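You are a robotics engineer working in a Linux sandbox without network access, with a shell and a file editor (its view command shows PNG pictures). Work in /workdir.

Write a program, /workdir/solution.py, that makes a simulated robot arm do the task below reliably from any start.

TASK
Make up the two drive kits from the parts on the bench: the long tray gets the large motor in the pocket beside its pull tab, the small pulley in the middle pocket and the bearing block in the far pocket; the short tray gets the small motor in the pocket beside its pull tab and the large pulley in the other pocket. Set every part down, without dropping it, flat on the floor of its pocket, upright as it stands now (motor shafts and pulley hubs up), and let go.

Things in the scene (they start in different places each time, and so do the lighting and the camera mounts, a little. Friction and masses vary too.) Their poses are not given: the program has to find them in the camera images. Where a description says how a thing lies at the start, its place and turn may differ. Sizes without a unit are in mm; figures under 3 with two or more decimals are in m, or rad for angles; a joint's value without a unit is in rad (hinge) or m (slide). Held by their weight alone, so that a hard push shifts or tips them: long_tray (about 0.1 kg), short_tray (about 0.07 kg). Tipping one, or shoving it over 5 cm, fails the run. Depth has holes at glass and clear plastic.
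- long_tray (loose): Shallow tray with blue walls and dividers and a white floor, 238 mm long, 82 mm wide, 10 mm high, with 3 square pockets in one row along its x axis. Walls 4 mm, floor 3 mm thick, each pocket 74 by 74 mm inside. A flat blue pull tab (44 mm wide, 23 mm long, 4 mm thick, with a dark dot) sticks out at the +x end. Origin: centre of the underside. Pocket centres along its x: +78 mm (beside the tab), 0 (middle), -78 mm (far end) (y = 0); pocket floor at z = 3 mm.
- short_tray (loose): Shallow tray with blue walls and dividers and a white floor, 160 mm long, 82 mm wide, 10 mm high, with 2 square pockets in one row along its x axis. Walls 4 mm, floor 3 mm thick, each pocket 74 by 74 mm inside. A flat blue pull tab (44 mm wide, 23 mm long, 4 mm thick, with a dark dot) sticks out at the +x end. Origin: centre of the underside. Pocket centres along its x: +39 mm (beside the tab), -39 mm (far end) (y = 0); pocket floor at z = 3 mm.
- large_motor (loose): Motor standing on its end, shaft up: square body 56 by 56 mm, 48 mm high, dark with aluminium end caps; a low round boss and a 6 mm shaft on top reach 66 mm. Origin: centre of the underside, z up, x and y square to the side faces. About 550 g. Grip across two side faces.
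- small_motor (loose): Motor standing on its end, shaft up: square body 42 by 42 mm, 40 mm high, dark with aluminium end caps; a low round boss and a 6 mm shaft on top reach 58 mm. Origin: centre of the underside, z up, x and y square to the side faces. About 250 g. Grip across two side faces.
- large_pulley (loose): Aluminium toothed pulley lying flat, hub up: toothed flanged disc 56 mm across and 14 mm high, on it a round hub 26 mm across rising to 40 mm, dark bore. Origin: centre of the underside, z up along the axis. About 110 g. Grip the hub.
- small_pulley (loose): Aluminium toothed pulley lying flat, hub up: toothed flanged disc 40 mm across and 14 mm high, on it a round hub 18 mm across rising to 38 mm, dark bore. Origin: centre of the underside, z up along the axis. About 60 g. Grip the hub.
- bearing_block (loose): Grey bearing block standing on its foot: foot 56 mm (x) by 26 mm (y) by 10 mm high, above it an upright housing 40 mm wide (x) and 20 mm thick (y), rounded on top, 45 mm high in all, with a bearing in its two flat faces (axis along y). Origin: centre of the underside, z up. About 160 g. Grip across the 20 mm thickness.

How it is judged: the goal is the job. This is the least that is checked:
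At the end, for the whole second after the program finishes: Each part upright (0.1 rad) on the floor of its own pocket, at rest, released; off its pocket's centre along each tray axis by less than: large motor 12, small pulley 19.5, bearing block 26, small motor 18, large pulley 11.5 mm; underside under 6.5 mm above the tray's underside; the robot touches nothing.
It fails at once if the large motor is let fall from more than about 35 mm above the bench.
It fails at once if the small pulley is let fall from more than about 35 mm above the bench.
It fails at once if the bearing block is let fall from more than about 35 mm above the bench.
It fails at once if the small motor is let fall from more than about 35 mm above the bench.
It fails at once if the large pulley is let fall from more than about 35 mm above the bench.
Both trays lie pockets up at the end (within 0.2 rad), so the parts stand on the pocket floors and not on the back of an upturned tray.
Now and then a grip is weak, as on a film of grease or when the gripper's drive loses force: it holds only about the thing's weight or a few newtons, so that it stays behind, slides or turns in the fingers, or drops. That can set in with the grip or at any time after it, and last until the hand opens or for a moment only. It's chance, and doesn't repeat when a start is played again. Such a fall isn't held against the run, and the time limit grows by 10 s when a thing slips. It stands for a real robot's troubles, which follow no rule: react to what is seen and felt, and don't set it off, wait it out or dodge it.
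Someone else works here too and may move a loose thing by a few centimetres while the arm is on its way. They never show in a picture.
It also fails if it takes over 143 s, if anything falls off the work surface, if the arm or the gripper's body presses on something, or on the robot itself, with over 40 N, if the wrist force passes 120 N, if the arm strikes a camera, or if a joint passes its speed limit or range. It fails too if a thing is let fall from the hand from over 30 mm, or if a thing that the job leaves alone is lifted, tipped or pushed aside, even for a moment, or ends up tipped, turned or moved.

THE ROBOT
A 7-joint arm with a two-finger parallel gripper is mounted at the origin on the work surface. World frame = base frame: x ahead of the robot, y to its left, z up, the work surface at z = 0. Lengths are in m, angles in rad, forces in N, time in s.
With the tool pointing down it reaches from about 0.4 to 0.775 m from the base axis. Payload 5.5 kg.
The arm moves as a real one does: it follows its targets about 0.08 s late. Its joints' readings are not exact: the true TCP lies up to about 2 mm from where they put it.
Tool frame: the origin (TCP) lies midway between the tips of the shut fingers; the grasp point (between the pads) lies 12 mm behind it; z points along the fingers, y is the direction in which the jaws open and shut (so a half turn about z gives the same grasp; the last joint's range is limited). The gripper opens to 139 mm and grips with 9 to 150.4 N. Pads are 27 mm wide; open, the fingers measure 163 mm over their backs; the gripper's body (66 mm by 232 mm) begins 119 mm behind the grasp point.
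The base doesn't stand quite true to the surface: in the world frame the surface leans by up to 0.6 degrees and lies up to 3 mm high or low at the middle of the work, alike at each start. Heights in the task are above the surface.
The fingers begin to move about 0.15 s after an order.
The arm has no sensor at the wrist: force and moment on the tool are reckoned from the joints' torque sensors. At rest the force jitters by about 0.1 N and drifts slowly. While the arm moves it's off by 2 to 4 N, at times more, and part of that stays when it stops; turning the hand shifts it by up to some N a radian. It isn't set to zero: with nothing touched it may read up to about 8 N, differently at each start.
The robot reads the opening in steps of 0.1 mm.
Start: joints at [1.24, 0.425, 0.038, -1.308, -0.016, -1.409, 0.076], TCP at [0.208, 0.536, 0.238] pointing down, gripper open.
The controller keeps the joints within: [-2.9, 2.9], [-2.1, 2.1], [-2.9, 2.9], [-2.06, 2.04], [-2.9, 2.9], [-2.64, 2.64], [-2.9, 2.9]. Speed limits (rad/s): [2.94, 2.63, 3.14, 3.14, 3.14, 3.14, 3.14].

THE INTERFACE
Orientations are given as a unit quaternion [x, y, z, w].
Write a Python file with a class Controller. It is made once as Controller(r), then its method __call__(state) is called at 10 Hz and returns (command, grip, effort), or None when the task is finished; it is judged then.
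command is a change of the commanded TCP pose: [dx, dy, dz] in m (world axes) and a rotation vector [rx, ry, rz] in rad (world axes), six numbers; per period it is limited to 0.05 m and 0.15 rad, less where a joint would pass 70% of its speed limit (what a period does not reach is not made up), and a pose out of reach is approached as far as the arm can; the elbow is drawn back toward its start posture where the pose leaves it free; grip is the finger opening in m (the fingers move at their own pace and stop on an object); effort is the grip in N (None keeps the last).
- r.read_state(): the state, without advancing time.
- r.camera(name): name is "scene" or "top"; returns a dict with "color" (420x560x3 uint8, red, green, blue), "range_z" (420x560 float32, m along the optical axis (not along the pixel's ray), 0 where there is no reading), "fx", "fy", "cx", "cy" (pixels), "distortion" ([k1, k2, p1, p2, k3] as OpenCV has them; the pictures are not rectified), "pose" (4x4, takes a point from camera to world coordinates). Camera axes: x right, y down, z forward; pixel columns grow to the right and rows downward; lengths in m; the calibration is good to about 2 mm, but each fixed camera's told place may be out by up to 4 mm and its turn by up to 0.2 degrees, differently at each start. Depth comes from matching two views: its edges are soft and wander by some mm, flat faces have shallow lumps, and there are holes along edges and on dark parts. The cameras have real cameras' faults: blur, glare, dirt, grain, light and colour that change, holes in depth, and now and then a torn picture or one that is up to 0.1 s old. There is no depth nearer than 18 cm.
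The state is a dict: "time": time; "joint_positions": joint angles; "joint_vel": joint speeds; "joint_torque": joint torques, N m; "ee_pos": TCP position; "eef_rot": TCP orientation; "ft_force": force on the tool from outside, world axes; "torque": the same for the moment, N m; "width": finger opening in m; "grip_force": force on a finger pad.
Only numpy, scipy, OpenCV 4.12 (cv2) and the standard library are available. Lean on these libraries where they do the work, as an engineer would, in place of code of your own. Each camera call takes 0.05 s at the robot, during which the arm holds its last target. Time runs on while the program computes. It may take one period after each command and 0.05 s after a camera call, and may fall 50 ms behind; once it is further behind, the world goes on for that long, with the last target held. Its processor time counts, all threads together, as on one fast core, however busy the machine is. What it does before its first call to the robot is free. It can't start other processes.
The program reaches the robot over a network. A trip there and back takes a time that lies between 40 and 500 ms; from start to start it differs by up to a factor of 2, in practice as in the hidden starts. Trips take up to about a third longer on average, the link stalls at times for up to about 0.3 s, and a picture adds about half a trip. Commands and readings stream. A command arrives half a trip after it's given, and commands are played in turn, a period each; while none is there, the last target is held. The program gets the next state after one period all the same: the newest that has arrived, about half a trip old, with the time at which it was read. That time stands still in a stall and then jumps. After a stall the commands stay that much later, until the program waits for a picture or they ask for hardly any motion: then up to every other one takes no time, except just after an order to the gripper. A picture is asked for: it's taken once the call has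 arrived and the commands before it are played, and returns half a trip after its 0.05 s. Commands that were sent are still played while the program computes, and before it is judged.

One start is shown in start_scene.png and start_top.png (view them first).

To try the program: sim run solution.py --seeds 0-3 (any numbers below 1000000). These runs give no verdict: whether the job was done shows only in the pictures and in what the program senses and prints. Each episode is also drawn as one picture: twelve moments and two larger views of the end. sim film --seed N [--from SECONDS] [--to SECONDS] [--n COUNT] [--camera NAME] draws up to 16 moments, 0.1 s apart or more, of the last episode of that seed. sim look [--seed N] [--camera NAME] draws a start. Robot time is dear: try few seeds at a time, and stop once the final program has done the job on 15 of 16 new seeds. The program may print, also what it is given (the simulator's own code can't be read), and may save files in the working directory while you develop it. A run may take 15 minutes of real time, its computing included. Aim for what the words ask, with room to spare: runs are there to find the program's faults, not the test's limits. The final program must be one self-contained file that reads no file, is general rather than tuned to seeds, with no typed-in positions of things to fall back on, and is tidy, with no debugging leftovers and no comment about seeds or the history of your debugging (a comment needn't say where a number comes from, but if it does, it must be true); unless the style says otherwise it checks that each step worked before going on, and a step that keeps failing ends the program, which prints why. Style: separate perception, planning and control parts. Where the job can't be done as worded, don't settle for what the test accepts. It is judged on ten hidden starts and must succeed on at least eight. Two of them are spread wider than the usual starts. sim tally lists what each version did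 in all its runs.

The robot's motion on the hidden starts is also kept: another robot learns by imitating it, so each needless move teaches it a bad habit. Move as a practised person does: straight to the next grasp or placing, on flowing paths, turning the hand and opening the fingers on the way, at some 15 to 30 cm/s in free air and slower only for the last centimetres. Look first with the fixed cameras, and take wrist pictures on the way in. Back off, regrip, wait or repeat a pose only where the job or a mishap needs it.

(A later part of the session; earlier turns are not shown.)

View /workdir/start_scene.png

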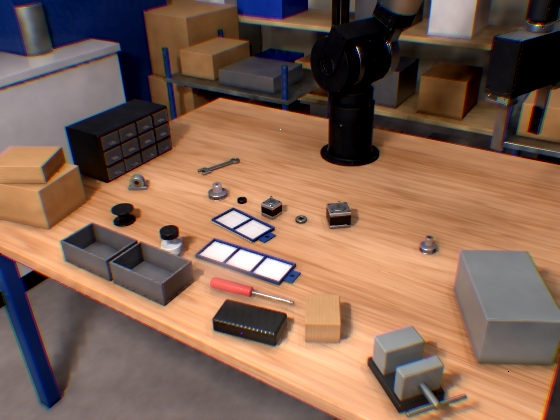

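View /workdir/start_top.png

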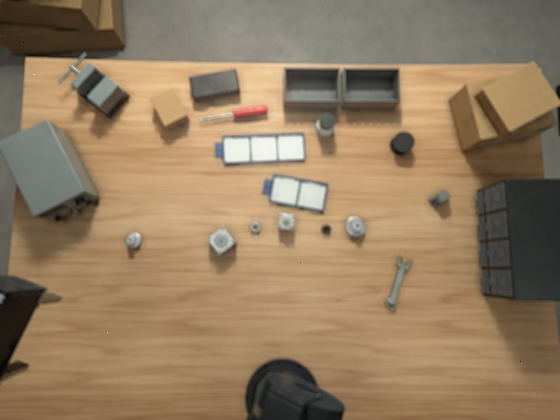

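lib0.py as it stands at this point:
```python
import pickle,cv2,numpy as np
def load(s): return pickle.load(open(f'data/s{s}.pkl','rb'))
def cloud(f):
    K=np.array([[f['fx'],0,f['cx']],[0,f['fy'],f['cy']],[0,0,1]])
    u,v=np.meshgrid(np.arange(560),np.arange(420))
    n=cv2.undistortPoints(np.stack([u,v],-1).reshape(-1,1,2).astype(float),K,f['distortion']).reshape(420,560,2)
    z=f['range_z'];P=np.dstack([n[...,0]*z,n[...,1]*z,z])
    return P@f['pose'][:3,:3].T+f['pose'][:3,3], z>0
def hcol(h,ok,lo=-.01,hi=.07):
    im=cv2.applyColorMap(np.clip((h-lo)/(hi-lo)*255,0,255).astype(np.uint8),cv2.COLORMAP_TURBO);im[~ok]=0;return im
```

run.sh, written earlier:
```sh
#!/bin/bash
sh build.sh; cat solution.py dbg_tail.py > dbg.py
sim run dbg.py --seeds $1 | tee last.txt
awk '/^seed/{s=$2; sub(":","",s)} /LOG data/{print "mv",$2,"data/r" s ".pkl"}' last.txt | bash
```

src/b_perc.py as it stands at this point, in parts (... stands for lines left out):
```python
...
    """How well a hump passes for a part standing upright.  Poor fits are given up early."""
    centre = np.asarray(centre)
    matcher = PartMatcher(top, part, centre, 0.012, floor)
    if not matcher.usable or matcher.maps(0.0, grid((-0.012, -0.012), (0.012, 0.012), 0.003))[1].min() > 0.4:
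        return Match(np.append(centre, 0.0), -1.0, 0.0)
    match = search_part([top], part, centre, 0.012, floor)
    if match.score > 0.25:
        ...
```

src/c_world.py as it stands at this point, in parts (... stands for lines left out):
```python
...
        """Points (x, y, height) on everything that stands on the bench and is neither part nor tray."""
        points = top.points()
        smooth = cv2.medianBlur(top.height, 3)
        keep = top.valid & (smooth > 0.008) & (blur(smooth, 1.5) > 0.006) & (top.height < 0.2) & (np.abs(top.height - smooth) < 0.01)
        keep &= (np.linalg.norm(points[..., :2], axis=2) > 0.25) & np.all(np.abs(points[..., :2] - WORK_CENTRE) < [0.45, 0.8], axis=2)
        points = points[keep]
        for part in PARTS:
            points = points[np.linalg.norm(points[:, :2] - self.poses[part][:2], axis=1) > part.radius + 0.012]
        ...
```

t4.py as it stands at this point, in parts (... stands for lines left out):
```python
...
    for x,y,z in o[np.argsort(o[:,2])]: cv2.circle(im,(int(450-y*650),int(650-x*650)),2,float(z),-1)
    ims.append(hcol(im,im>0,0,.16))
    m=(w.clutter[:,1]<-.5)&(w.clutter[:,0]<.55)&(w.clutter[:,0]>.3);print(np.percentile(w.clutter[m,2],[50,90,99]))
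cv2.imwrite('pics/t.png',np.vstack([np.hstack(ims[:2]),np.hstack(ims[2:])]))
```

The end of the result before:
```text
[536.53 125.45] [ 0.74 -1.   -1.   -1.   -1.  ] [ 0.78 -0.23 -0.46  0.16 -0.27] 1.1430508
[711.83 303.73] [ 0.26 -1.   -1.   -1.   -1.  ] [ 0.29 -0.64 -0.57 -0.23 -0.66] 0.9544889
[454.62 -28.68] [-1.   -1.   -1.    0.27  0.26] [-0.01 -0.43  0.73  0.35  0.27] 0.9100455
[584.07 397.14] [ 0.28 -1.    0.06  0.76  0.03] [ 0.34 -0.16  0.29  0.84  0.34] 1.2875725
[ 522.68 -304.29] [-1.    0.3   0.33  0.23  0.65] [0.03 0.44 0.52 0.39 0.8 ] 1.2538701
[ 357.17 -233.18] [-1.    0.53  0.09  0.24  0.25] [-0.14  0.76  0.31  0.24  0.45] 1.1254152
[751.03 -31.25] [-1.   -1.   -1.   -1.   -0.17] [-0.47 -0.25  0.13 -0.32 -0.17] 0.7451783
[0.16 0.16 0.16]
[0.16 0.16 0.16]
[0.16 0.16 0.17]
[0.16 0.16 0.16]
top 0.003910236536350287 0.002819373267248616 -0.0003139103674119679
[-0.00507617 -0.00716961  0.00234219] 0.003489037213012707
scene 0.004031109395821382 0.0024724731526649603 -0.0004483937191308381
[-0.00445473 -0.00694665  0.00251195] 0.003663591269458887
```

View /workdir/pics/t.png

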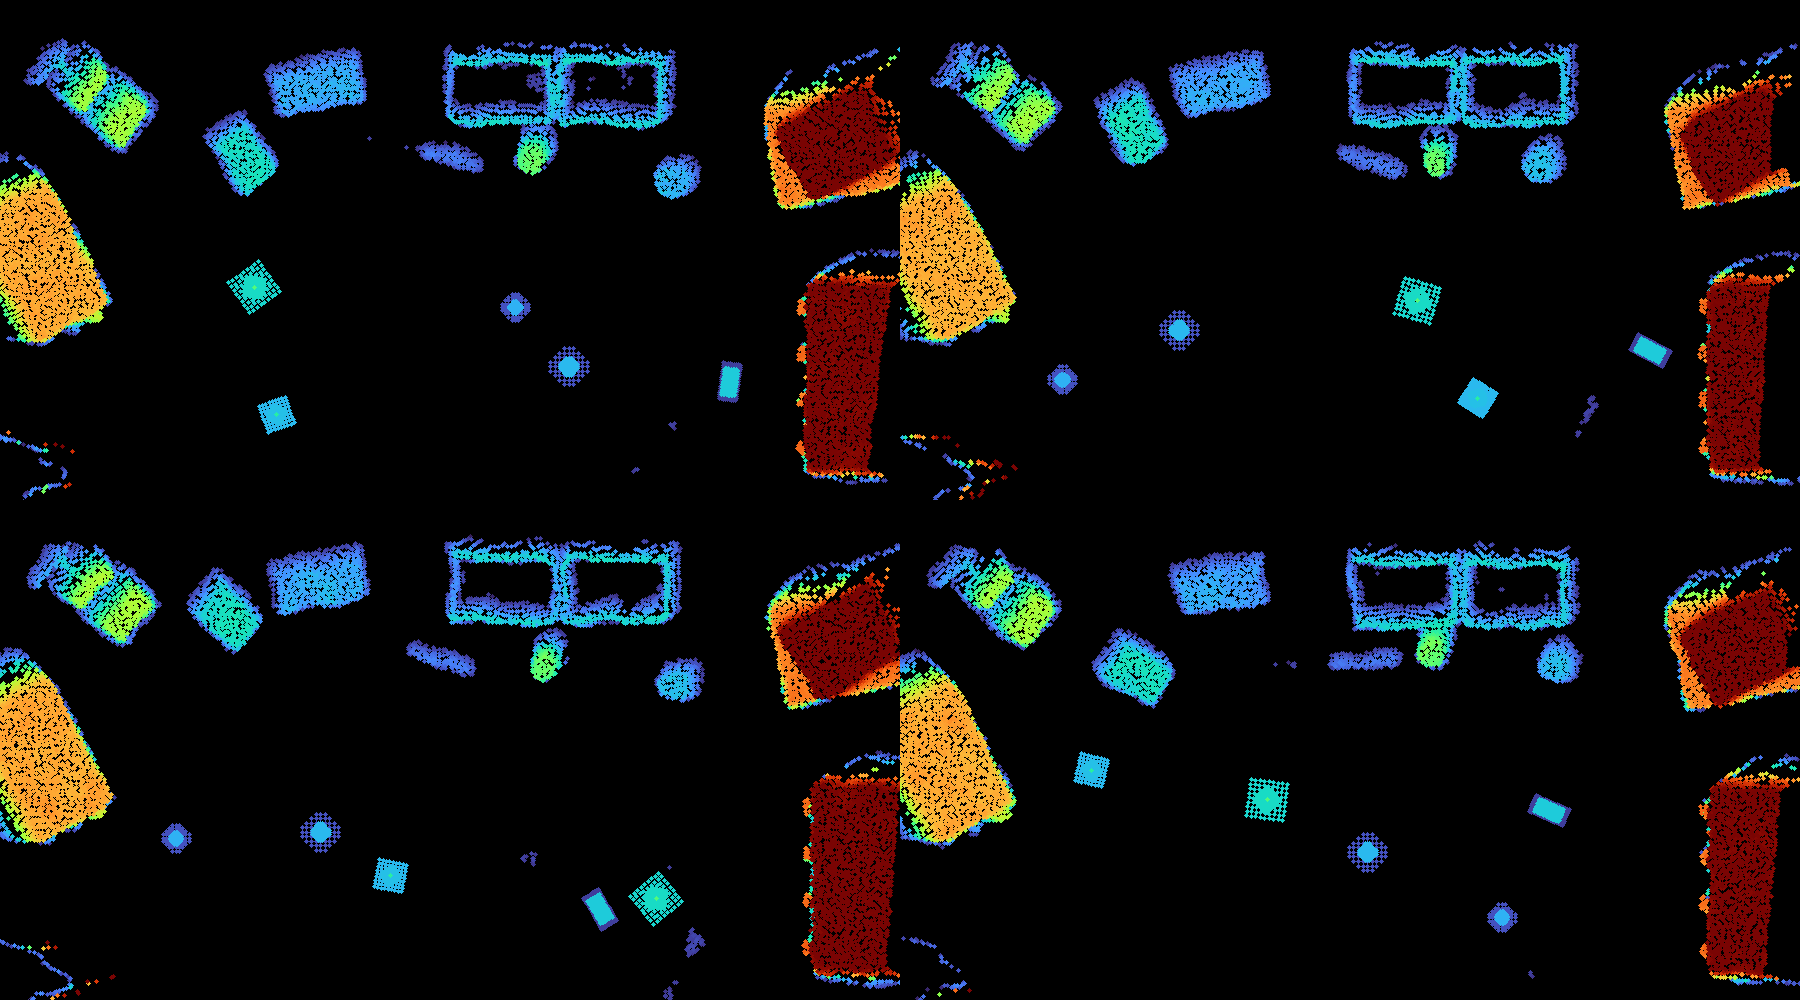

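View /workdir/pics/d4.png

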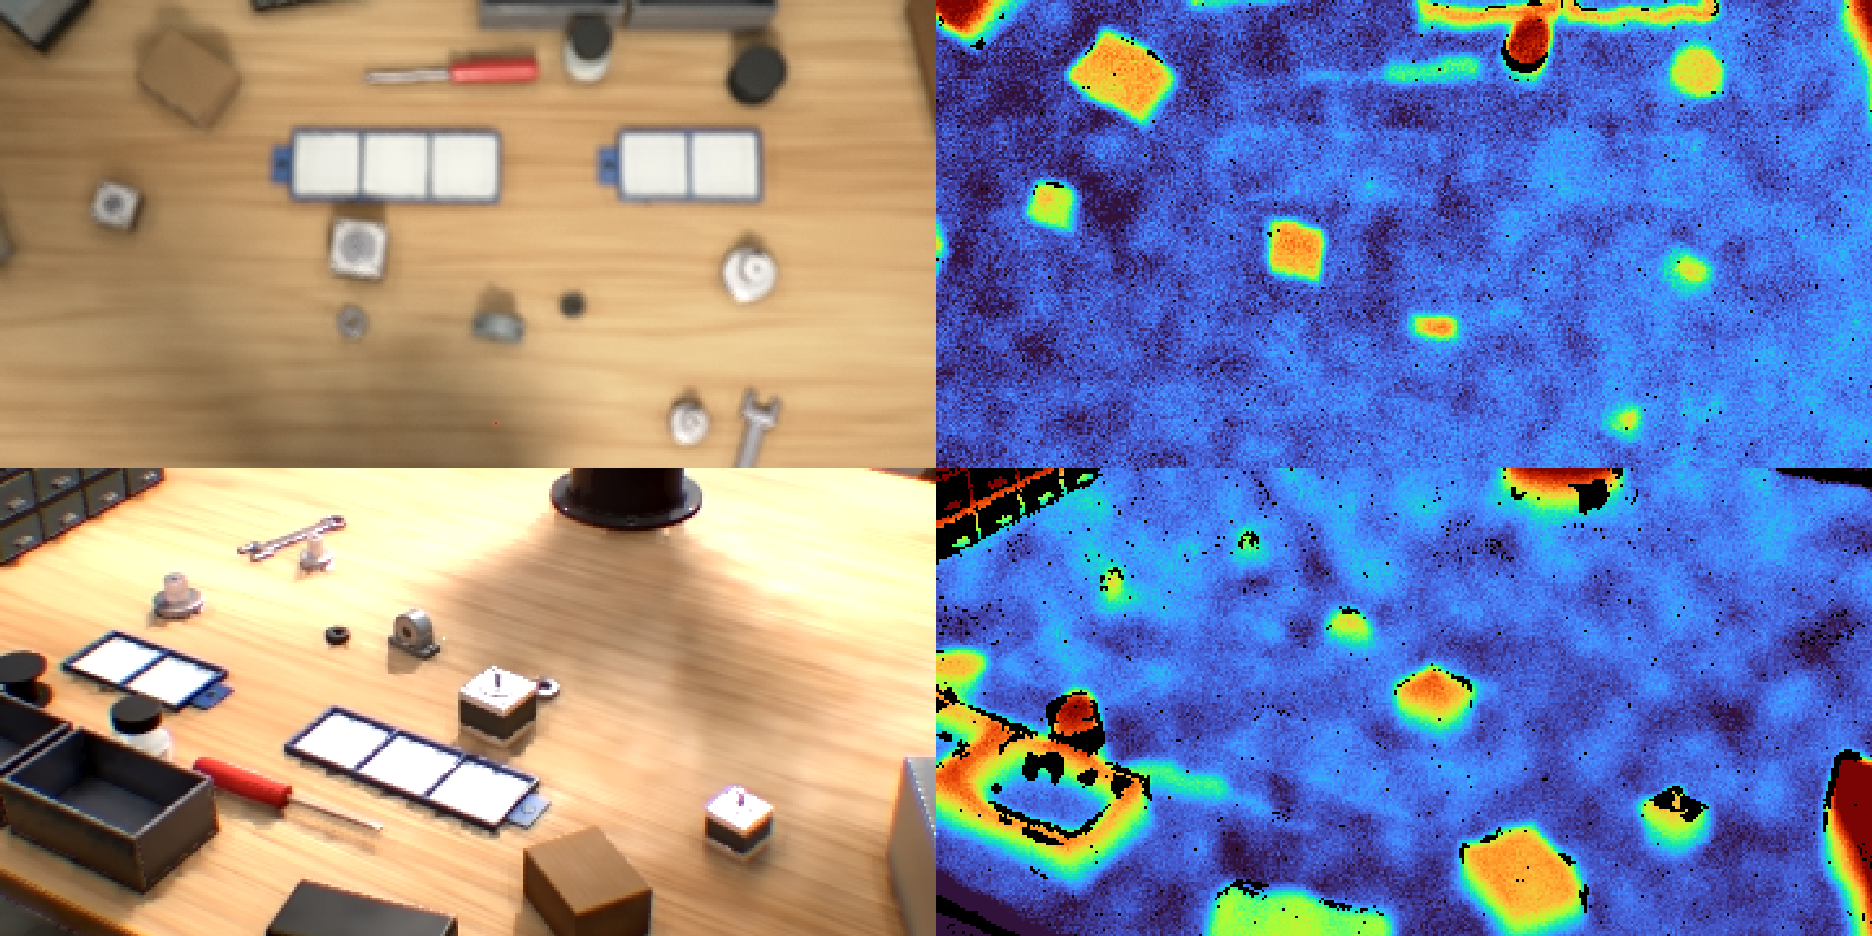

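```bash
cd /workdir; python3 - <<'E'
p='src/b_perc.py';s=open(p).read()
s=s.replace('''    if not matcher.usable or matcher.maps(0.0, grid((-0.012, -0.012), (0.012, 0.012), 0.003))[1].min() > 0.4:
''','''    offsets = grid((-0.012, -0.012), (0.012, 0.012), 0.003)
    if not matcher.usable or all(matcher.maps(yaw, offsets)[1].min() > 0.45 for yaw in np.arange(0, part.period / 1.4 + 0.1, 1.05)):
''')
open(p,'w').write(s)
p='src/c_world.py';s=open(p).read()
s=s.replace('''(top.height < 0.2) & (np.abs(top.height - smooth) < 0.01)
''','''(np.abs(top.height - smooth) < 0.01)
        keep &= ~grow(smooth > 0.23, 8)
''')
open(p,'w').write(s)
E
./run.sh 0-1
```

```text
seed 0: ran (34.73 s, 0.85 s of it while the program computed)
  peaks (forces smoothed over 0.04 s; joint_speed as a share of its limit): {'wrist_N': 40.63, 'joint_speed': 0.37}
  printed:
      2.9 s: small motor there Match(pose=array([0.3651, 0.3394, 0.7984]), score=0.5743823051452637, seen=1.0) [0.3651 0.3394 0.8533]
      4.2 s: gripped True 0.041895 34.94287848472595 [-0.      0.0005  0.0006  0.0001]
      5.9 s: short tray there
      7.1 s: touched True 0.0003127016919675443
      9.0 s: bearing block there Match(pose=array([0.6172, 0.3539, 0.6686]), score=0.6134147047996521, seen=1.0) [0.6152 0.3531 0.6884]
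     10.0 s: small motor there Match(pose=array([0.632 , 0.187 , 1.5974]), score=0.5510854125022888, seen=1.0) [0.6292 0.1858 1.633 ]
     10.0 s: off [ 0.001  -0.0029] offset [-0.0007 -0.0007]
     10.1 s: gripped True 0.019950000000000002 29.91984397172928 [0.0001 0.0003 0.0004 0.    ]
     12.8 s: long tray there
     13.9 s: touched True 0.0009482912855878073
     15.5 s: large pulley there Match(pose=array([ 0.4972, -0.3365,  0.    ]), score=0.43996068835258484, seen=0.9921305179595947) [ 0.4968 -0.3365  0.    ]
     16.4 s: bearing block there Match(pose=array([ 0.655 , -0.2132, -0.0097]), score=0.4830855131149292, seen=1.0000001192092896) [ 0.6562 -0.216  -0.0489]
     16.4 s: off [0.0027 0.0013] offset [-0.0008 -0.002 ]
     16.5 s: gripped True 0.025403000000000002 29.99023139476776 [0.0004 0.0004 0.0006 0.0001]
     18.7 s: short tray there
     20.0 s: touched True -0.0009156950063876658
     21.6 s: small pulley there Match(pose=array([0.4278, 0.0842, 0.    ]), score=0.5692549347877502, seen=0.9999899864196777) [0.4278 0.0842 0.    ]
     22.5 s: large pulley there Match(pose=array([0.6381, 0.1103, 0.    ]), score=0.44098663330078125, seen=0.9999999403953552) [ 0.6341  0.1079 -0.0489]
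     22.5 s: off [ 0.0021 -0.0041] offset [-0.001  -0.0028]
     22.6 s: gripped True 0.01729 24.99529480934143 [-0.0001  0.0003  0.0007 -0.0001]
     24.4 s: long tray there
     25.5 s: touched True 0.0004814126373735364
     27.2 s: large motor there Match(pose=array([ 0.4344, -0.1166,  1.3335]), score=0.6381669640541077, seen=0.9622843861579895) [ 0.4368 -0.117   1.2794]
     28.5 s: small pulley gone Match(pose=array([ 0.6636, -0.1353,  0.    ]), score=0.29228532314300537, seen=1.0) [ 0.66   -0.1381 -0.0489]
     28.6 s: gripped True 0.05586 44.87156309187412 [ 0.0003  0.0005  0.0007 -0.    ]
     30.5 s: long tray there
     31.6 s: touched True 0.0006085379676333998
     32.9 s: small pulley gone Match(pose=array([ 0.668 , -0.1321,  0.    ]), score=0.27437639236450195, seen=0.80121248960495) [ 0.66   -0.1381 -0.0489]
     32.9 s: large motor there Match(pose=array([ 0.6639, -0.0578, -1.6162]), score=0.5888703465461731, seen=1.0) [ 0.6639 -0.0602 -1.6197]
     32.9 s: off [0.0024 0.0001] offset [-0.0013 -0.0032]
     32.9 s: done
    LOG data/run_1799215261653266.pkl
seed 1: ran (34.33 s, 0.79 s of it while the program computed)
  peaks (forces smoothed over 0.04 s; joint_speed as a share of its limit): {'wrist_N': 57.38, 'joint_speed': 0.33}
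  printed:
      3.0 s: small motor there Match(pose=array([0.3617, 0.266 , 0.3589]), score=0.6465229392051697, seen=0.9255355596542358) [0.3617 0.2664 0.3425]
      4.2 s: gripped True 0.041895 34.90410424768925 [ 0.0001  0.0003  0.0007 -0.    ]
      6.0 s: short tray there
      7.1 s: touched True 0.00043489588169269913
      9.1 s: small pulley there Match(pose=array([ 0.5258, -0.1008,  0.    ]), score=0.5434386730194092, seen=0.8874093294143677) [ 0.527  -0.1008  0.    ]
     10.0 s: small motor there Match(pose=array([0.6427, 0.1593, 1.7462]), score=0.616073489189148, seen=1.0) [0.6423 0.1593 1.7565]
     10.0 s: off [-0.0001 -0.0004] offset [0.0002 0.    ]
     10.1 s: gripped True 0.017423 24.99646157026291 [0.0002 0.0005 0.0006 0.    ]
     11.1 s: long tray there
     12.2 s: touched True 0.00011392252789938981
     15.0 s: bearing block there Match(pose=array([ 0.412 , -0.4303,  0.0037]), score=0.6866625547409058, seen=0.9926549196243286) [ 0.412  -0.4303 -0.136 ]
     16.1 s: small pulley there Match(pose=array([ 0.6505, -0.133 ,  0.    ]), score=0.3427889347076416, seen=1.0000001192092896) [ 0.6509 -0.1346  1.7565]
     16.1 s: off [0.0016 0.0003] offset [0.0005 0.0001]
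     16.1 s: gripped True 0.019950000000000002 29.94506746530533 [0.0002 0.0002 0.0006 0.0002]
     17.9 s: long tray there
     19.2 s: touched True -8.389215689860383e-05
     20.9 s: large pulley there Match(pose=array([ 0.4356, -0.183 ,  0.    ]), score=0.6363877654075623, seen=0.9999963045120239) [ 0.4356 -0.183   0.    ]
     21.8 s: bearing block there Match(pose=array([ 0.6577, -0.2055,  0.0914]), score=0.4799530506134033, seen=0.8807286024093628) [ 0.6577 -0.2123  0.0883]
     21.8 s: off [ 0.0068 -0.0006] offset [ 0.0011 -0.0038]
     21.9 s: gripped True 0.025403000000000002 29.988907277584076 [ 0.      0.0002  0.0007 -0.0005]
     23.7 s: short tray there
     24.9 s: touched True -0.00016542880567057758
     26.8 s: large motor there Match(pose=array([0.5583, 0.3014, 0.5947]), score=0.7514998316764832, seen=1.0) [0.5583 0.3014 0.6152]
     28.0 s: large pulley there Match(pose=array([0.6567, 0.0843, 0.    ]), score=0.4154917299747467, seen=1.0000001192092896) [0.6567 0.0827 0.0883]
     28.0 s: off [ 0.0016 -0.0003] offset [ 0.0012 -0.0044]
     28.1 s: gripped True 0.05586 44.80569424107671 [-0.0002  0.0002  0.0003 -0.0001]
     30.2 s: long tray there
     31.3 s: touched True 0.0002692609103280494
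     32.6 s: large motor there Match(pose=array([ 0.6456, -0.0525,  1.7468]), score=0.574650764465332, seen=0.9999983906745911) [ 0.644  -0.0569  1.6591]
     32.6 s: off [ 0.0042 -0.002 ] offset [ 0.0016 -0.005 ]
     32.6 s: done
    LOG data/run_1799215260094993.pkl
seed 0 drawn, picture: /workdir/pics/film_18_0.png
seed 1 drawn, picture: /workdir/pics/film_18_1.png
2 run
```

View /workdir/pics/film_18_1.png

```bash
cd /workdir; cat > tl.py <<'E'
import pickle,sys,numpy as np
np.set_printoptions(precision=1,suppress=True,linewidth=200)
L=pickle.load(open(f'data/r{sys.argv[1]}.pkl','rb'));a,b=map(float,sys.argv[2:4])
fr={}
for k,n,f in L['frames']: fr.setdefault(k,[]).append(n)
for k,(st,out,tg,dt) in enumerate(L['ticks']):
    if a<=st['time']<=b: print('%.2f'%st['time'],st['ee_pos']*1e3,'tgt',tg*[1e3,1e3,1e3,57.3],'F',st['ft_force'],'w %.1f g %.1f'%(st['width']*1e3,st['grip_force']),'ord %.0f'%(out[1]*1e3) if out else '','cpu %.2f'%dt,fr.get(k,''))
E
python3 tl.py 1 0 12.8
cat > vf.py <<'E'
import pickle,sys,numpy as np,cv2
from lib0 import *
L=pickle.load(open(f'data/r{sys.argv[1]}.pkl','rb'));a,b=map(float,sys.argv[2:4]);ims=[]
for k,n,f in L['frames']:
    t=L['ticks'][min(k,len(L['ticks'])-1)][0]['time']
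    if a<=t<=b and (len(sys.argv)<5 or n==sys.argv[4]):
        im=f['color'][:,:,::-1][(40 if n=='top' else 70):(300 if n=='top' else 330),80:480]
        im=cv2.resize(im,None,fx=1.5,fy=1.5,interpolation=cv2.INTER_CUBIC);cv2.putText(im,'%.1f'%t,(5,20),0,.7,(0,255,0),2);ims.append(im)
ims=ims[:12]
while len(ims)%3: ims.append(ims[0]*0)
cv2.imwrite('pics/t.png',np.vstack([np.hstack(ims[i:i+3]) for i in range(0,len(ims),3)]))
E
python3 vf.py 1 17 40
```

View /workdir/pics/t.png

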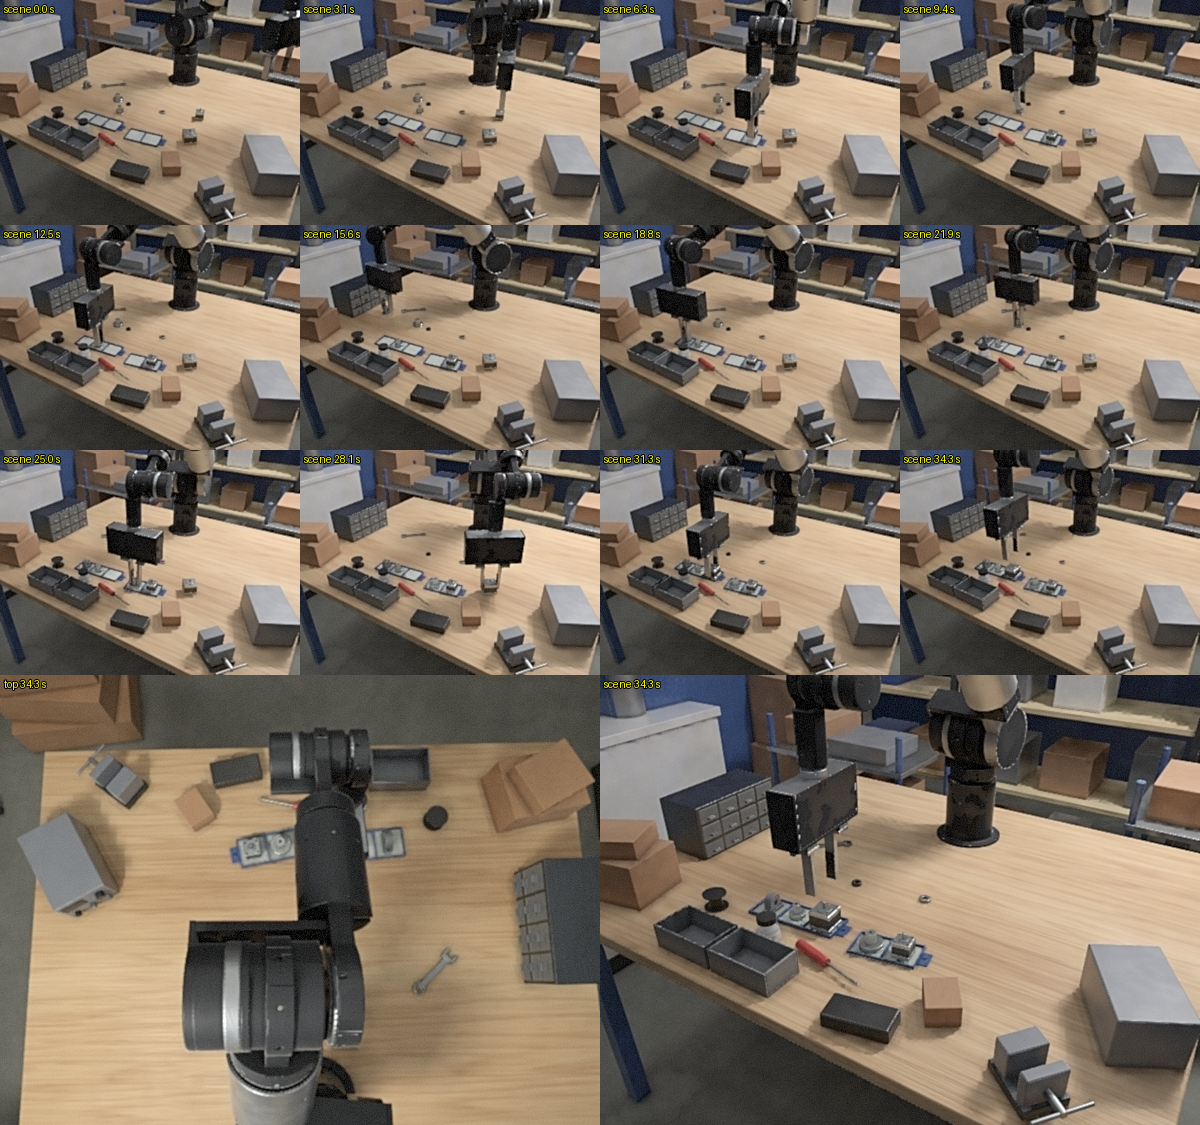

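```text
0.00 [208.1 535.6 237.9] tgt [209.6 533.  236.4  69.2] F [ 0.  -3.7 -1.2] w 138.7 g 0.0 ord 74 cpu 0.90 ['top', 'top', 'top', 'scene', 'scene']
1.43 [208.1 535.5 237.8] tgt [213.8 525.6 232.1  70.3] F [ 0.  -3.2 -0.1] w 138.7 g 0.0 ord 74 cpu 0.00 
1.53 [208.8 533.8 235.7] tgt [220.9 513.1 225.   72.2] F [-0.4 -1.   0.5] w 138.3 g 0.0 ord 74 cpu 0.00 
1.63 [212.5 526.9 231.5] tgt [230.8 495.8 215.   74.8] F [-0.7 -0.6  0.2] w 118.4 g 0.0 ord 74 cpu 0.00 
1.73 [219.5 515.  225.1] tgt [242.2 475.9 203.6  77.8] F [-1.  -0.2  0.6] w 90.2 g 0.0 ord 74 cpu 0.00 
1.83 [229.1 498.4 215.8] tgt [253.5 456.  192.1  80.8] F [-1.5 -1.7 -0.1] w 75.9 g 0.0 ord 74 cpu 0.00 
1.93 [240.5 478.6 205.1] tgt [264.9 436.2 180.7  83.9] F [ 1.2 -1.3 -0.9] w 74.2 g 0.0 ord 74 cpu 0.00 
2.03 [252.2 458.4 194.1] tgt [276.2 416.3 169.3  86.9] F [ 1.  -0.9 -0.9] w 74.1 g 0.0 ord 74 cpu 0.00 
2.13 [263.7 438.5 182.8] tgt [287.5 396.4 157.9  89.9] F [-0.7 -1.2 -1.2] w 73.9 g 0.0 ord 74 cpu 0.00 
2.23 [275.  418.7 171.4] tgt [298.9 376.6 146.5  92.9] F [ 1.8 -1.5 -0.7] w 73.9 g 0.0 ord 74 cpu 0.00 
2.33 [286.3 398.8 159.9] tgt [310.2 356.7 135.1  95.9] F [ 0.9 -1.5 -1.1] w 73.9 g 0.0 ord 74 cpu 0.00 
2.43 [297.6 379.  148.5] tgt [321.5 336.8 123.6  98.9] F [ 0.  -1.1 -0.7] w 73.9 g 0.0 ord 74 cpu 0.00 
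2.53 [308.9 359.2 137.1] tgt [332.9 317.  112.2 102. ] F [-0.  -1.  -1.4] w 73.9 g 0.0 ord 74 cpu 0.00 
2.63 [320.3 339.5 126.1] tgt [344.2 297.1 100.8 105. ] F [ 0.3 -0.2 -0.4] w 73.9 g 0.0 ord 74 cpu 0.00 
2.73 [331.9 319.9 115.4] tgt [353.9 280.1  90.  107.6] F [-0.2 -0.4 -1.5] w 73.9 g 0.0 ord 74 cpu 0.00 
2.83 [343.3 300.2 104.2] tgt [359.5 270.4  78.1 109. ] F [ 0.8 -0.6 -0.9] w 73.9 g 0.0 ord 74 cpu 0.00 
2.93 [353.4 282.5  93.1] tgt [361.  267.7  68.3 109.4] F [ 1.  -2.1 -0.2] w 73.9 g 0.0 ord 74 cpu 0.00 
3.03 [360.  271.1  81.8] tgt [361.5 266.8  59.4 109.6] F [ 3.5 -1.9 -0.4] w 73.9 g 0.0 ord 74 cpu 0.02 ['scene']
3.25 [361.1 267.   67.7] tgt [361.7 266.5  48.5 109.6] F [ 2.  -1.4  0.1] w 73.9 g 0.0 ord 74 cpu 0.00 
3.35 [362.9 268.9  62.8] tgt [361.7 266.4  37.6 109.6] F [ 0.7 -1.   1. ] w 73.9 g 0.0 ord 74 cpu 0.00 
3.45 [362.5 268.1  51.8] tgt [361.7 266.4  26.8 109.6] F [ 1.6 -0.8  0.8] w 73.9 g 0.0 ord 74 cpu 0.00 
3.55 [361.7 266.9  39.2] tgt [361.7 266.4  18.1 109.6] F [ 3.1  0.1 -1.6] w 73.9 g 0.0 ord 74 cpu 0.00 
3.65 [361.4 266.5  27.7] tgt [361.7 266.4  15.2 109.6] F [ 1.4 -1.3 -1.3] w 73.9 g 0.0 ord 74 cpu 0.00 
3.75 [361.2 266.2  18.8] tgt [361.7 266.4  15.2 109.6] F [ 2.2 -0.1 -2.9] w 73.9 g 0.0 ord 0 cpu 0.00 
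3.85 [361.  265.9  14.8] tgt [361.7 266.4  15.2 109.6] F [ 1.1  0.2 -2.7] w 73.9 g 0.0 ord 0 cpu 0.00 
3.95 [361.3 266.1  14.8] tgt [361.7 266.4  15.2 109.6] F [ 1.2  0.2 -1.1] w 73.5 g 0.0 ord 0 cpu 0.00 
4.05 [361.3 266.2  15.2] tgt [361.7 266.4  15.2 109.6] F [ 0.6  0.1 -1.6] w 53.7 g 0.0 ord 0 cpu 0.00 
4.15 [361.5 266.4  15.6] tgt [361.7 266.4  15.2 109.6] F [ 0.9  0.2 -4.1] w 41.9 g 34.9 ord 0 cpu 0.00 
4.25 [361.8 266.7  15.8] tgt [361.8 266.4  18.4 109.6] F [ 0.7 -0.2 -4.3] w 41.9 g 34.9 ord 0 cpu 0.00 
4.35 [362.2 267.   16.2] tgt [362.1 266.3  27.7 109.6] F [ 0.1  0.2 -5. ] w 41.9 g 34.9 ord 0 cpu 0.00 
4.45 [361.8 266.5  18.2] tgt [364.7 265.3  42.2 109.5] F [ 0.7 -1.2 -7. ] w 41.9 g 34.9 ord 0 cpu 0.00 
4.55 [361.2 266.1  26.1] tgt [373.7 261.8  51.1 109.2] F [ 0.9 -0.1 -7. ] w 41.9 g 34.9 ord 0 cpu 0.00 
4.65 [364.  266.4  40.4] tgt [390.5 255.4  53.9 108.7] F [-1.  -1.6 -3.5] w 41.9 g 34.9 ord 0 cpu 0.00 
4.75 [373.2 265.8  52.8] tgt [413.2 246.8  54.9 108. ] F [-1.3  0.4 -1.3] w 41.9 g 34.9 ord 0 cpu 0.00 
4.85 [389.9 260.3  58. ] tgt [437.7 237.4  55.7 107.2] F [-0.5 -1.2 -1.1] w 41.9 g 34.9 ord 0 cpu 0.00 
4.95 [412.1 250.2  58.5] tgt [462.1 228.1  56.5 106.4] F [ 0.3 -1.4 -4.1] w 41.9 g 34.9 ord 0 cpu 0.00 
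5.05 [436.4 239.   58.1] tgt [486.6 218.8  57.3 105.6] F [-0.2 -0.7 -3.4] w 41.9 g 34.9 ord 0 cpu 0.00 
5.15 [460.8 229.1  58.3] tgt [511.1 209.4  58.1 104.8] F [ 0.7 -0.7 -2.7] w 41.9 g 34.9 ord 0 cpu 0.00 
5.25 [485.2 219.8  59.1] tgt [535.5 200.1  58.9 104.1] F [ 0.1 -0.1 -3.7] w 41.9 g 34.9 ord 0 cpu 0.00 
5.35 [509.7 210.4  60.1] tgt [560.  190.7  59.7 103.3] F [ 0.4 -2.5 -3.2] w 41.9 g 34.9 ord 0 cpu 0.00 
5.45 [534.2 201.   61. ] tgt [584.5 181.4  60.5 102.5] F [-0.1 -2.  -3.2] w 41.9 g 34.9 ord 0 cpu 0.00 
5.55 [558.6 191.6  61.8] tgt [607.9 172.5  61.2 101.7] F [ 1.  -1.1 -3.9] w 41.9 g 34.9 ord 0 cpu 0.00 
5.65 [583.  182.2  62.7] tgt [626.1 165.5  60.5 101.2] F [ 0.4 -0.9 -4.7] w 41.9 g 34.9 ord 0 cpu 0.00 
5.75 [606.5 173.   63.1] tgt [637.3 161.3  54.7 100.8] F [ 2.4 -1.8 -2.3] w 41.9 g 34.9 ord 0 cpu 0.00 
5.85 [625.5 165.   61.7] tgt [640.9 159.9  45.9 100.7] F [ 1.7 -2.8 -2. ] w 41.9 g 34.9 ord 0 cpu 0.00 
5.95 [637.7 159.9  56.3] tgt [641.7 159.6  39.4 100.7] F [ 3.7 -1.1 -1.9] w 41.9 g 34.9 ord 0 cpu 0.02 ['scene']
6.17 [640.5 159.4  45.1] tgt [642.1 159.4  32.7 100.7] F [ 0.1 -2.2 -2.1] w 41.9 g 34.9 ord 0 cpu 0.00 
6.27 [642.9 160.6  43.2] tgt [642.2 159.4  26.1 100.6] F [-0.  -1.3 -1.5] w 41.9 g 34.9 ord 0 cpu 0.00 
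6.37 [643.1 161.4  36.6] tgt [642.3 159.3  22.4 100.6] F [ 0.7 -1.6 -2.7] w 41.9 g 34.9 ord 0 cpu 0.00 
6.47 [642.3 160.8  28.3] tgt [642.3 159.3  20.9 100.6] F [ 2.  -1.6 -3.8] w 41.9 g 34.9 ord 0 cpu 0.00 
6.57 [641.7 160.1  22.7] tgt [642.3 159.3  19.4 100.6] F [ 2.7 -0.7 -3.8] w 41.9 g 34.9 ord 0 cpu 0.00 
6.67 [642.  159.8  20.9] tgt [642.3 159.3  17.9 100.6] F [ 2.4 -0.8 -2.2] w 41.9 g 34.9 ord 0 cpu 0.00 
6.77 [642.6 159.8  20.3] tgt [642.3 159.3  16.4 100.6] F [ 2.  -1.3 -2. ] w 41.9 g 34.9 ord 0 cpu 0.00 
6.87 [642.9 159.8  19.3] tgt [642.3 159.3  14.9 100.6] F [ 2.3 -0.5 -2.2] w 41.9 g 34.9 ord 0 cpu 0.00 
6.97 [642.8 159.8  17.9] tgt [642.3 159.3  17.9 100.6] F [-2.6  0.9 25.2] w 41.9 g 34.9 ord 0 cpu 0.00 
7.07 [642.9 159.8  17.8] tgt [642.3 159.3  17.9 100.6] F [-10.7   1.   48.3] w 41.9 g 35.0 ord 58 cpu 0.00 
7.17 [643.  159.8  18. ] tgt [642.3 159.3  17.9 100.6] F [ 2.3 -1.4 -0.4] w 41.9 g 34.9 ord 58 cpu 0.00 
7.27 [643.1 159.8  17.9] tgt [642.3 159.3  17.9 100.6] F [ 1.5 -1.3  4.2] w 42.3 g 1.9 ord 58 cpu 0.00 
7.37 [642.7 159.7  17.4] tgt [642.3 159.3  21.4 100.6] F [ 2.3 -1.5  0.5] w 55.2 g 0.0 ord 58 cpu 0.02 
7.47 [642.5 159.7  17.5] tgt [642.3 159.3  31.5 100.6] F [ 2.2 -1.5 -0.6] w 57.6 g 0.0 ord 58 cpu 0.00 
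7.57 [641.2 159.3  20. ] tgt [642.2 159.3  48.4 100.6] F [ 1.5 -1.4 -2.6] w 58.0 g 0.0 ord 58 cpu 0.00 
7.67 [640.8 159.2  29.3] tgt [641.6 157.7  67.9 100.6] F [ 2.4 -2.1 -4.3] w 58.0 g 0.0 ord 50 cpu 0.00 
7.77 [641.6 159.4  46.2] tgt [638.5 150.8  79.3 100.6] F [ 2.1 -1.3 -1.5] w 58.0 g 0.0 ord 50 cpu 0.00 
7.87 [642.  158.4  66.2] tgt [631.8 135.7  83.2 100.6] F [ 2.5 -0.6 -1.1] w 57.6 g 0.0 ord 50 cpu 0.00 
7.97 [640.8 153.   80.3] tgt [622.1 113.9  83.2 100.6] F [ 4.5 -0.2  1.6] w 51.1 g 0.0 ord 50 cpu 0.00 
8.07 [633.1 139.2  84.4] tgt [611.1  88.9  81.5 100.6] F [1.3 2.2 0.6] w 50.1 g 0.0 ord 50 cpu 0.00 
8.17 [622.9 117.4  83.9] tgt [600.   64.   79.3 100.6] F [ 3.1 -0.  -1.1] w 50.0 g 0.0 ord 50 cpu 0.00 
8.27 [612.   92.2  82.6] tgt [588.9  39.   77.  100.6] F [ 0.3 -1.1 -1.3] w 50.0 g 0.0 ord 50 cpu 0.00 
8.37 [601.   66.5  81.1] tgt [577.9  14.   74.8 100.6] F [ 0.9 -1.3  0.1] w 50.0 g 0.0 ord 50 cpu 0.00 
8.47 [589.9  41.5  78.9] tgt [566.8 -10.9  72.5 100.6] F [ 1.  -0.5 -0.2] w 50.0 g 0.0 ord 50 cpu 0.00 
8.57 [578.8  16.6  76.5] tgt [555.7 -35.9  70.3 100.6] F [ 1.9 -1.2 -1.3] w 50.0 g 0.0 ord 50 cpu 0.00 
8.67 [567.7  -8.3  74.3] tgt [544.7 -60.7  68.  100.6] F [ 1.5 -1.2 -1.1] w 50.0 g 0.0 ord 50 cpu 0.00 
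8.77 [556.6 -33.2  72. ] tgt [535.5 -81.5  65.4 100.6] F [ 2.8  0.8 -1.5] w 50.0 g 0.0 ord 50 cpu 0.00 
8.87 [545.7 -57.9  69.8] tgt [529.6 -94.8  58.7 100.6] F [ 0.5 -1.3 -0.6] w 50.0 g 0.0 ord 50 cpu 0.00 
8.97 [536.3 -79.8  67.3] tgt [527.7 -99.   49.8 100.6] F [ 0.3 -2.3 -1.5] w 50.0 g 0.0 ord 50 cpu 0.00 
9.07 [530.5 -94.8  62.4] tgt [ 527.2 -100.3   41.1  100.6] F [ 1.5 -3.7  0.2] w 50.0 g 0.0 ord 50 cpu 0.02 ['scene']
9.28 [526.9 -99.7  49.4] tgt [ 527.  -100.7   30.5  100.6] F [ 0.7 -0.5 -0.2] w 50.0 g 0.0 ord 50 cpu 0.00 
9.38 [528.6 -99.9  43.7] tgt [ 527.  -100.8   22.3  100.6] F [ 1.1 -2.4  1. ] w 50.0 g 0.0 ord 50 cpu 0.00 
9.47 [527.9 -99.5  33.2] tgt [ 527.  -100.8   19.4  100.6] F [ 2.3 -2.2 -0.6] w 50.0 g 0.0 ord 50 cpu 0.00 
9.57 [526.5 -99.5  23.1] tgt [ 527.  -100.8   19.4  100.6] F [ 2.2 -0.6 -0.9] w 50.0 g 0.0 ord 0 cpu 0.00 
9.68 [525.8 -99.7  18.5] tgt [ 527.  -100.8   19.4  100.6] F [ 2.1 -1.2 -0.8] w 50.0 g 0.0 ord 0 cpu 0.02 ['top', 'scene']
10.00 [ 527.1 -100.3   20. ] tgt [ 527.  -100.8   19.4  100.6] F [ 0.2 -1.6 -1.7] w 17.4 g 25.0 ord 0 cpu 0.03 
10.10 [ 527.1 -100.2   20. ] tgt [ 527.  -100.8   22.9  100.6] F [ 0.4 -1.7 -1.6] w 17.4 g 25.0 ord 0 cpu 0.01 
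10.20 [ 527.2 -100.2   20. ] tgt [ 527.4 -100.9   33.1  100.6] F [ 0.6 -1.7 -2. ] w 17.4 g 25.0 ord 0 cpu 0.00 
10.30 [ 526.5 -100.1   22.3] tgt [ 530.8 -101.8   48.2  100.6] F [ 1.4 -1.8 -4.6] w 17.4 g 25.0 ord 0 cpu 0.00 
10.40 [ 526.4 -100.3   31.3] tgt [ 542.  -104.9   56.9  100.6] F [ 0.7 -2.  -4.5] w 17.4 g 25.0 ord 0 cpu 0.00 
10.50 [ 530.9 -101.2   46.9] tgt [ 561.8 -110.2   60.   100.6] F [-0.1  0.3 -1.9] w 17.4 g 25.0 ord 0 cpu 0.00 
10.60 [ 543.4 -104.    60.5] tgt [ 587.4 -117.2   62.1  100.6] F [-0.4 -0.2 -2. ] w 17.4 g 25.0 ord 0 cpu 0.00 
10.70 [ 563.1 -109.    67. ] tgt [ 613.  -124.2   64.   100.6] F [-1.2 -0.7 -1.5] w 17.4 g 25.0 ord 0 cpu 0.00 
10.80 [ 587.2 -115.8   68.2] tgt [ 633.  -129.6   64.5  100.6] F [ 0.9 -1.3 -1.3] w 17.4 g 25.0 ord 0 cpu 0.00 
10.90 [ 611.8 -122.9   67.7] tgt [ 645.5 -133.    59.5  100.6] F [ 2.1 -1.7 -1.2] w 17.4 g 25.0 ord 0 cpu 0.00 
11.00 [ 632.  -128.9   66.3] tgt [ 649.6 -134.1   50.5  100.6] F [ 2.9 -1.9 -0.7] w 17.4 g 25.0 ord 0 cpu 0.00 
11.10 [ 645.5 -132.9   61.7] tgt [ 650.5 -134.4   44.   100.6] F [ 2.4 -1.6 -0.6] w 17.4 g 25.0 ord 0 cpu 0.01 ['scene']
11.31 [ 648.8 -133.9   50.1] tgt [ 650.9 -134.5   37.3  100.6] F [ 0.7 -2.5 -0.1] w 17.4 g 25.0 ord 0 cpu 0.00 
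11.41 [ 652.  -134.5   48.6] tgt [ 651.  -134.5   30.7  100.6] F [ 1.7 -2.   0.8] w 17.4 g 25.0 ord 0 cpu 0.00 
11.51 [ 652.6 -134.    41.8] tgt [ 651.1 -134.5   27.   100.6] F [ 2.7 -2.3 -0.4] w 17.4 g 25.0 ord 0 cpu 0.00 
11.61 [ 651.6 -133.6   33.1] tgt [ 651.1 -134.5   25.5  100.6] F [ 1.6 -1.4 -2. ] w 17.4 g 25.0 ord 0 cpu 0.00 
11.71 [ 650.7 -133.6   27.3] tgt [ 651.1 -134.5   24.   100.6] F [ 1.2 -2.6 -2.6] w 17.4 g 25.0 ord 0 cpu 0.00 
11.81 [ 650.9 -133.9   25.6] tgt [ 651.1 -134.5   22.5  100.6] F [ 1.  -2.1 -2.2] w 17.4 g 25.0 ord 0 cpu 0.00 
11.91 [ 651.5 -134.2   25.1] tgt [ 651.1 -134.5   21.   100.6] F [ 1.3 -2.3 -1.7] w 17.4 g 25.0 ord 0 cpu 0.00 
12.01 [ 651.7 -134.3   24. ] tgt [ 651.1 -134.5   19.5  100.6] F [ 1.5 -2.7 -1.3] w 17.4 g 25.0 ord 0 cpu 0.00 
12.11 [ 651.6 -134.2   22.3] tgt [ 651.1 -134.5   22.3  100.6] F [ 1.8 -1.  15.1] w 17.4 g 25.0 ord 0 cpu 0.00 
12.21 [ 651.7 -134.3   22.1] tgt [ 651.1 -134.5   22.3  100.6] F [-5.6  3.1 39.1] w 17.4 g 25.1 ord 34 cpu 0.00 
12.31 [ 651.7 -134.3   22.3] tgt [ 651.1 -134.5   22.3  100.6] F [-1.4 -1.6  9.3] w 17.4 g 25.0 ord 34 cpu 0.00 
12.41 [ 651.8 -134.3   22.3] tgt [ 651.1 -134.5   22.3  100.6] F [-0.8 -1.8  8.8] w 17.7 g 4.9 ord 34 cpu 0.00 
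12.51 [ 651.7 -134.2   22.1] tgt [ 651.1 -134.5   25.9  100.6] F [ 1.3 -2.7  0.5] w 31.0 g 0.0 ord 34 cpu 0.01 
12.61 [ 651.4 -134.2   22. ] tgt [ 651.  -134.7   36.3  100.6] F [ 1.7 -2.4  0.1] w 33.6 g 0.0 ord 34 cpu 0.00 
12.71 [ 649.6 -133.8   24.1] tgt [ 649.9 -136.    52.9  100.1] F [ 1.1 -1.9 -2.7] w 33.9 g 0.0 ord 34 cpu 0.00
```

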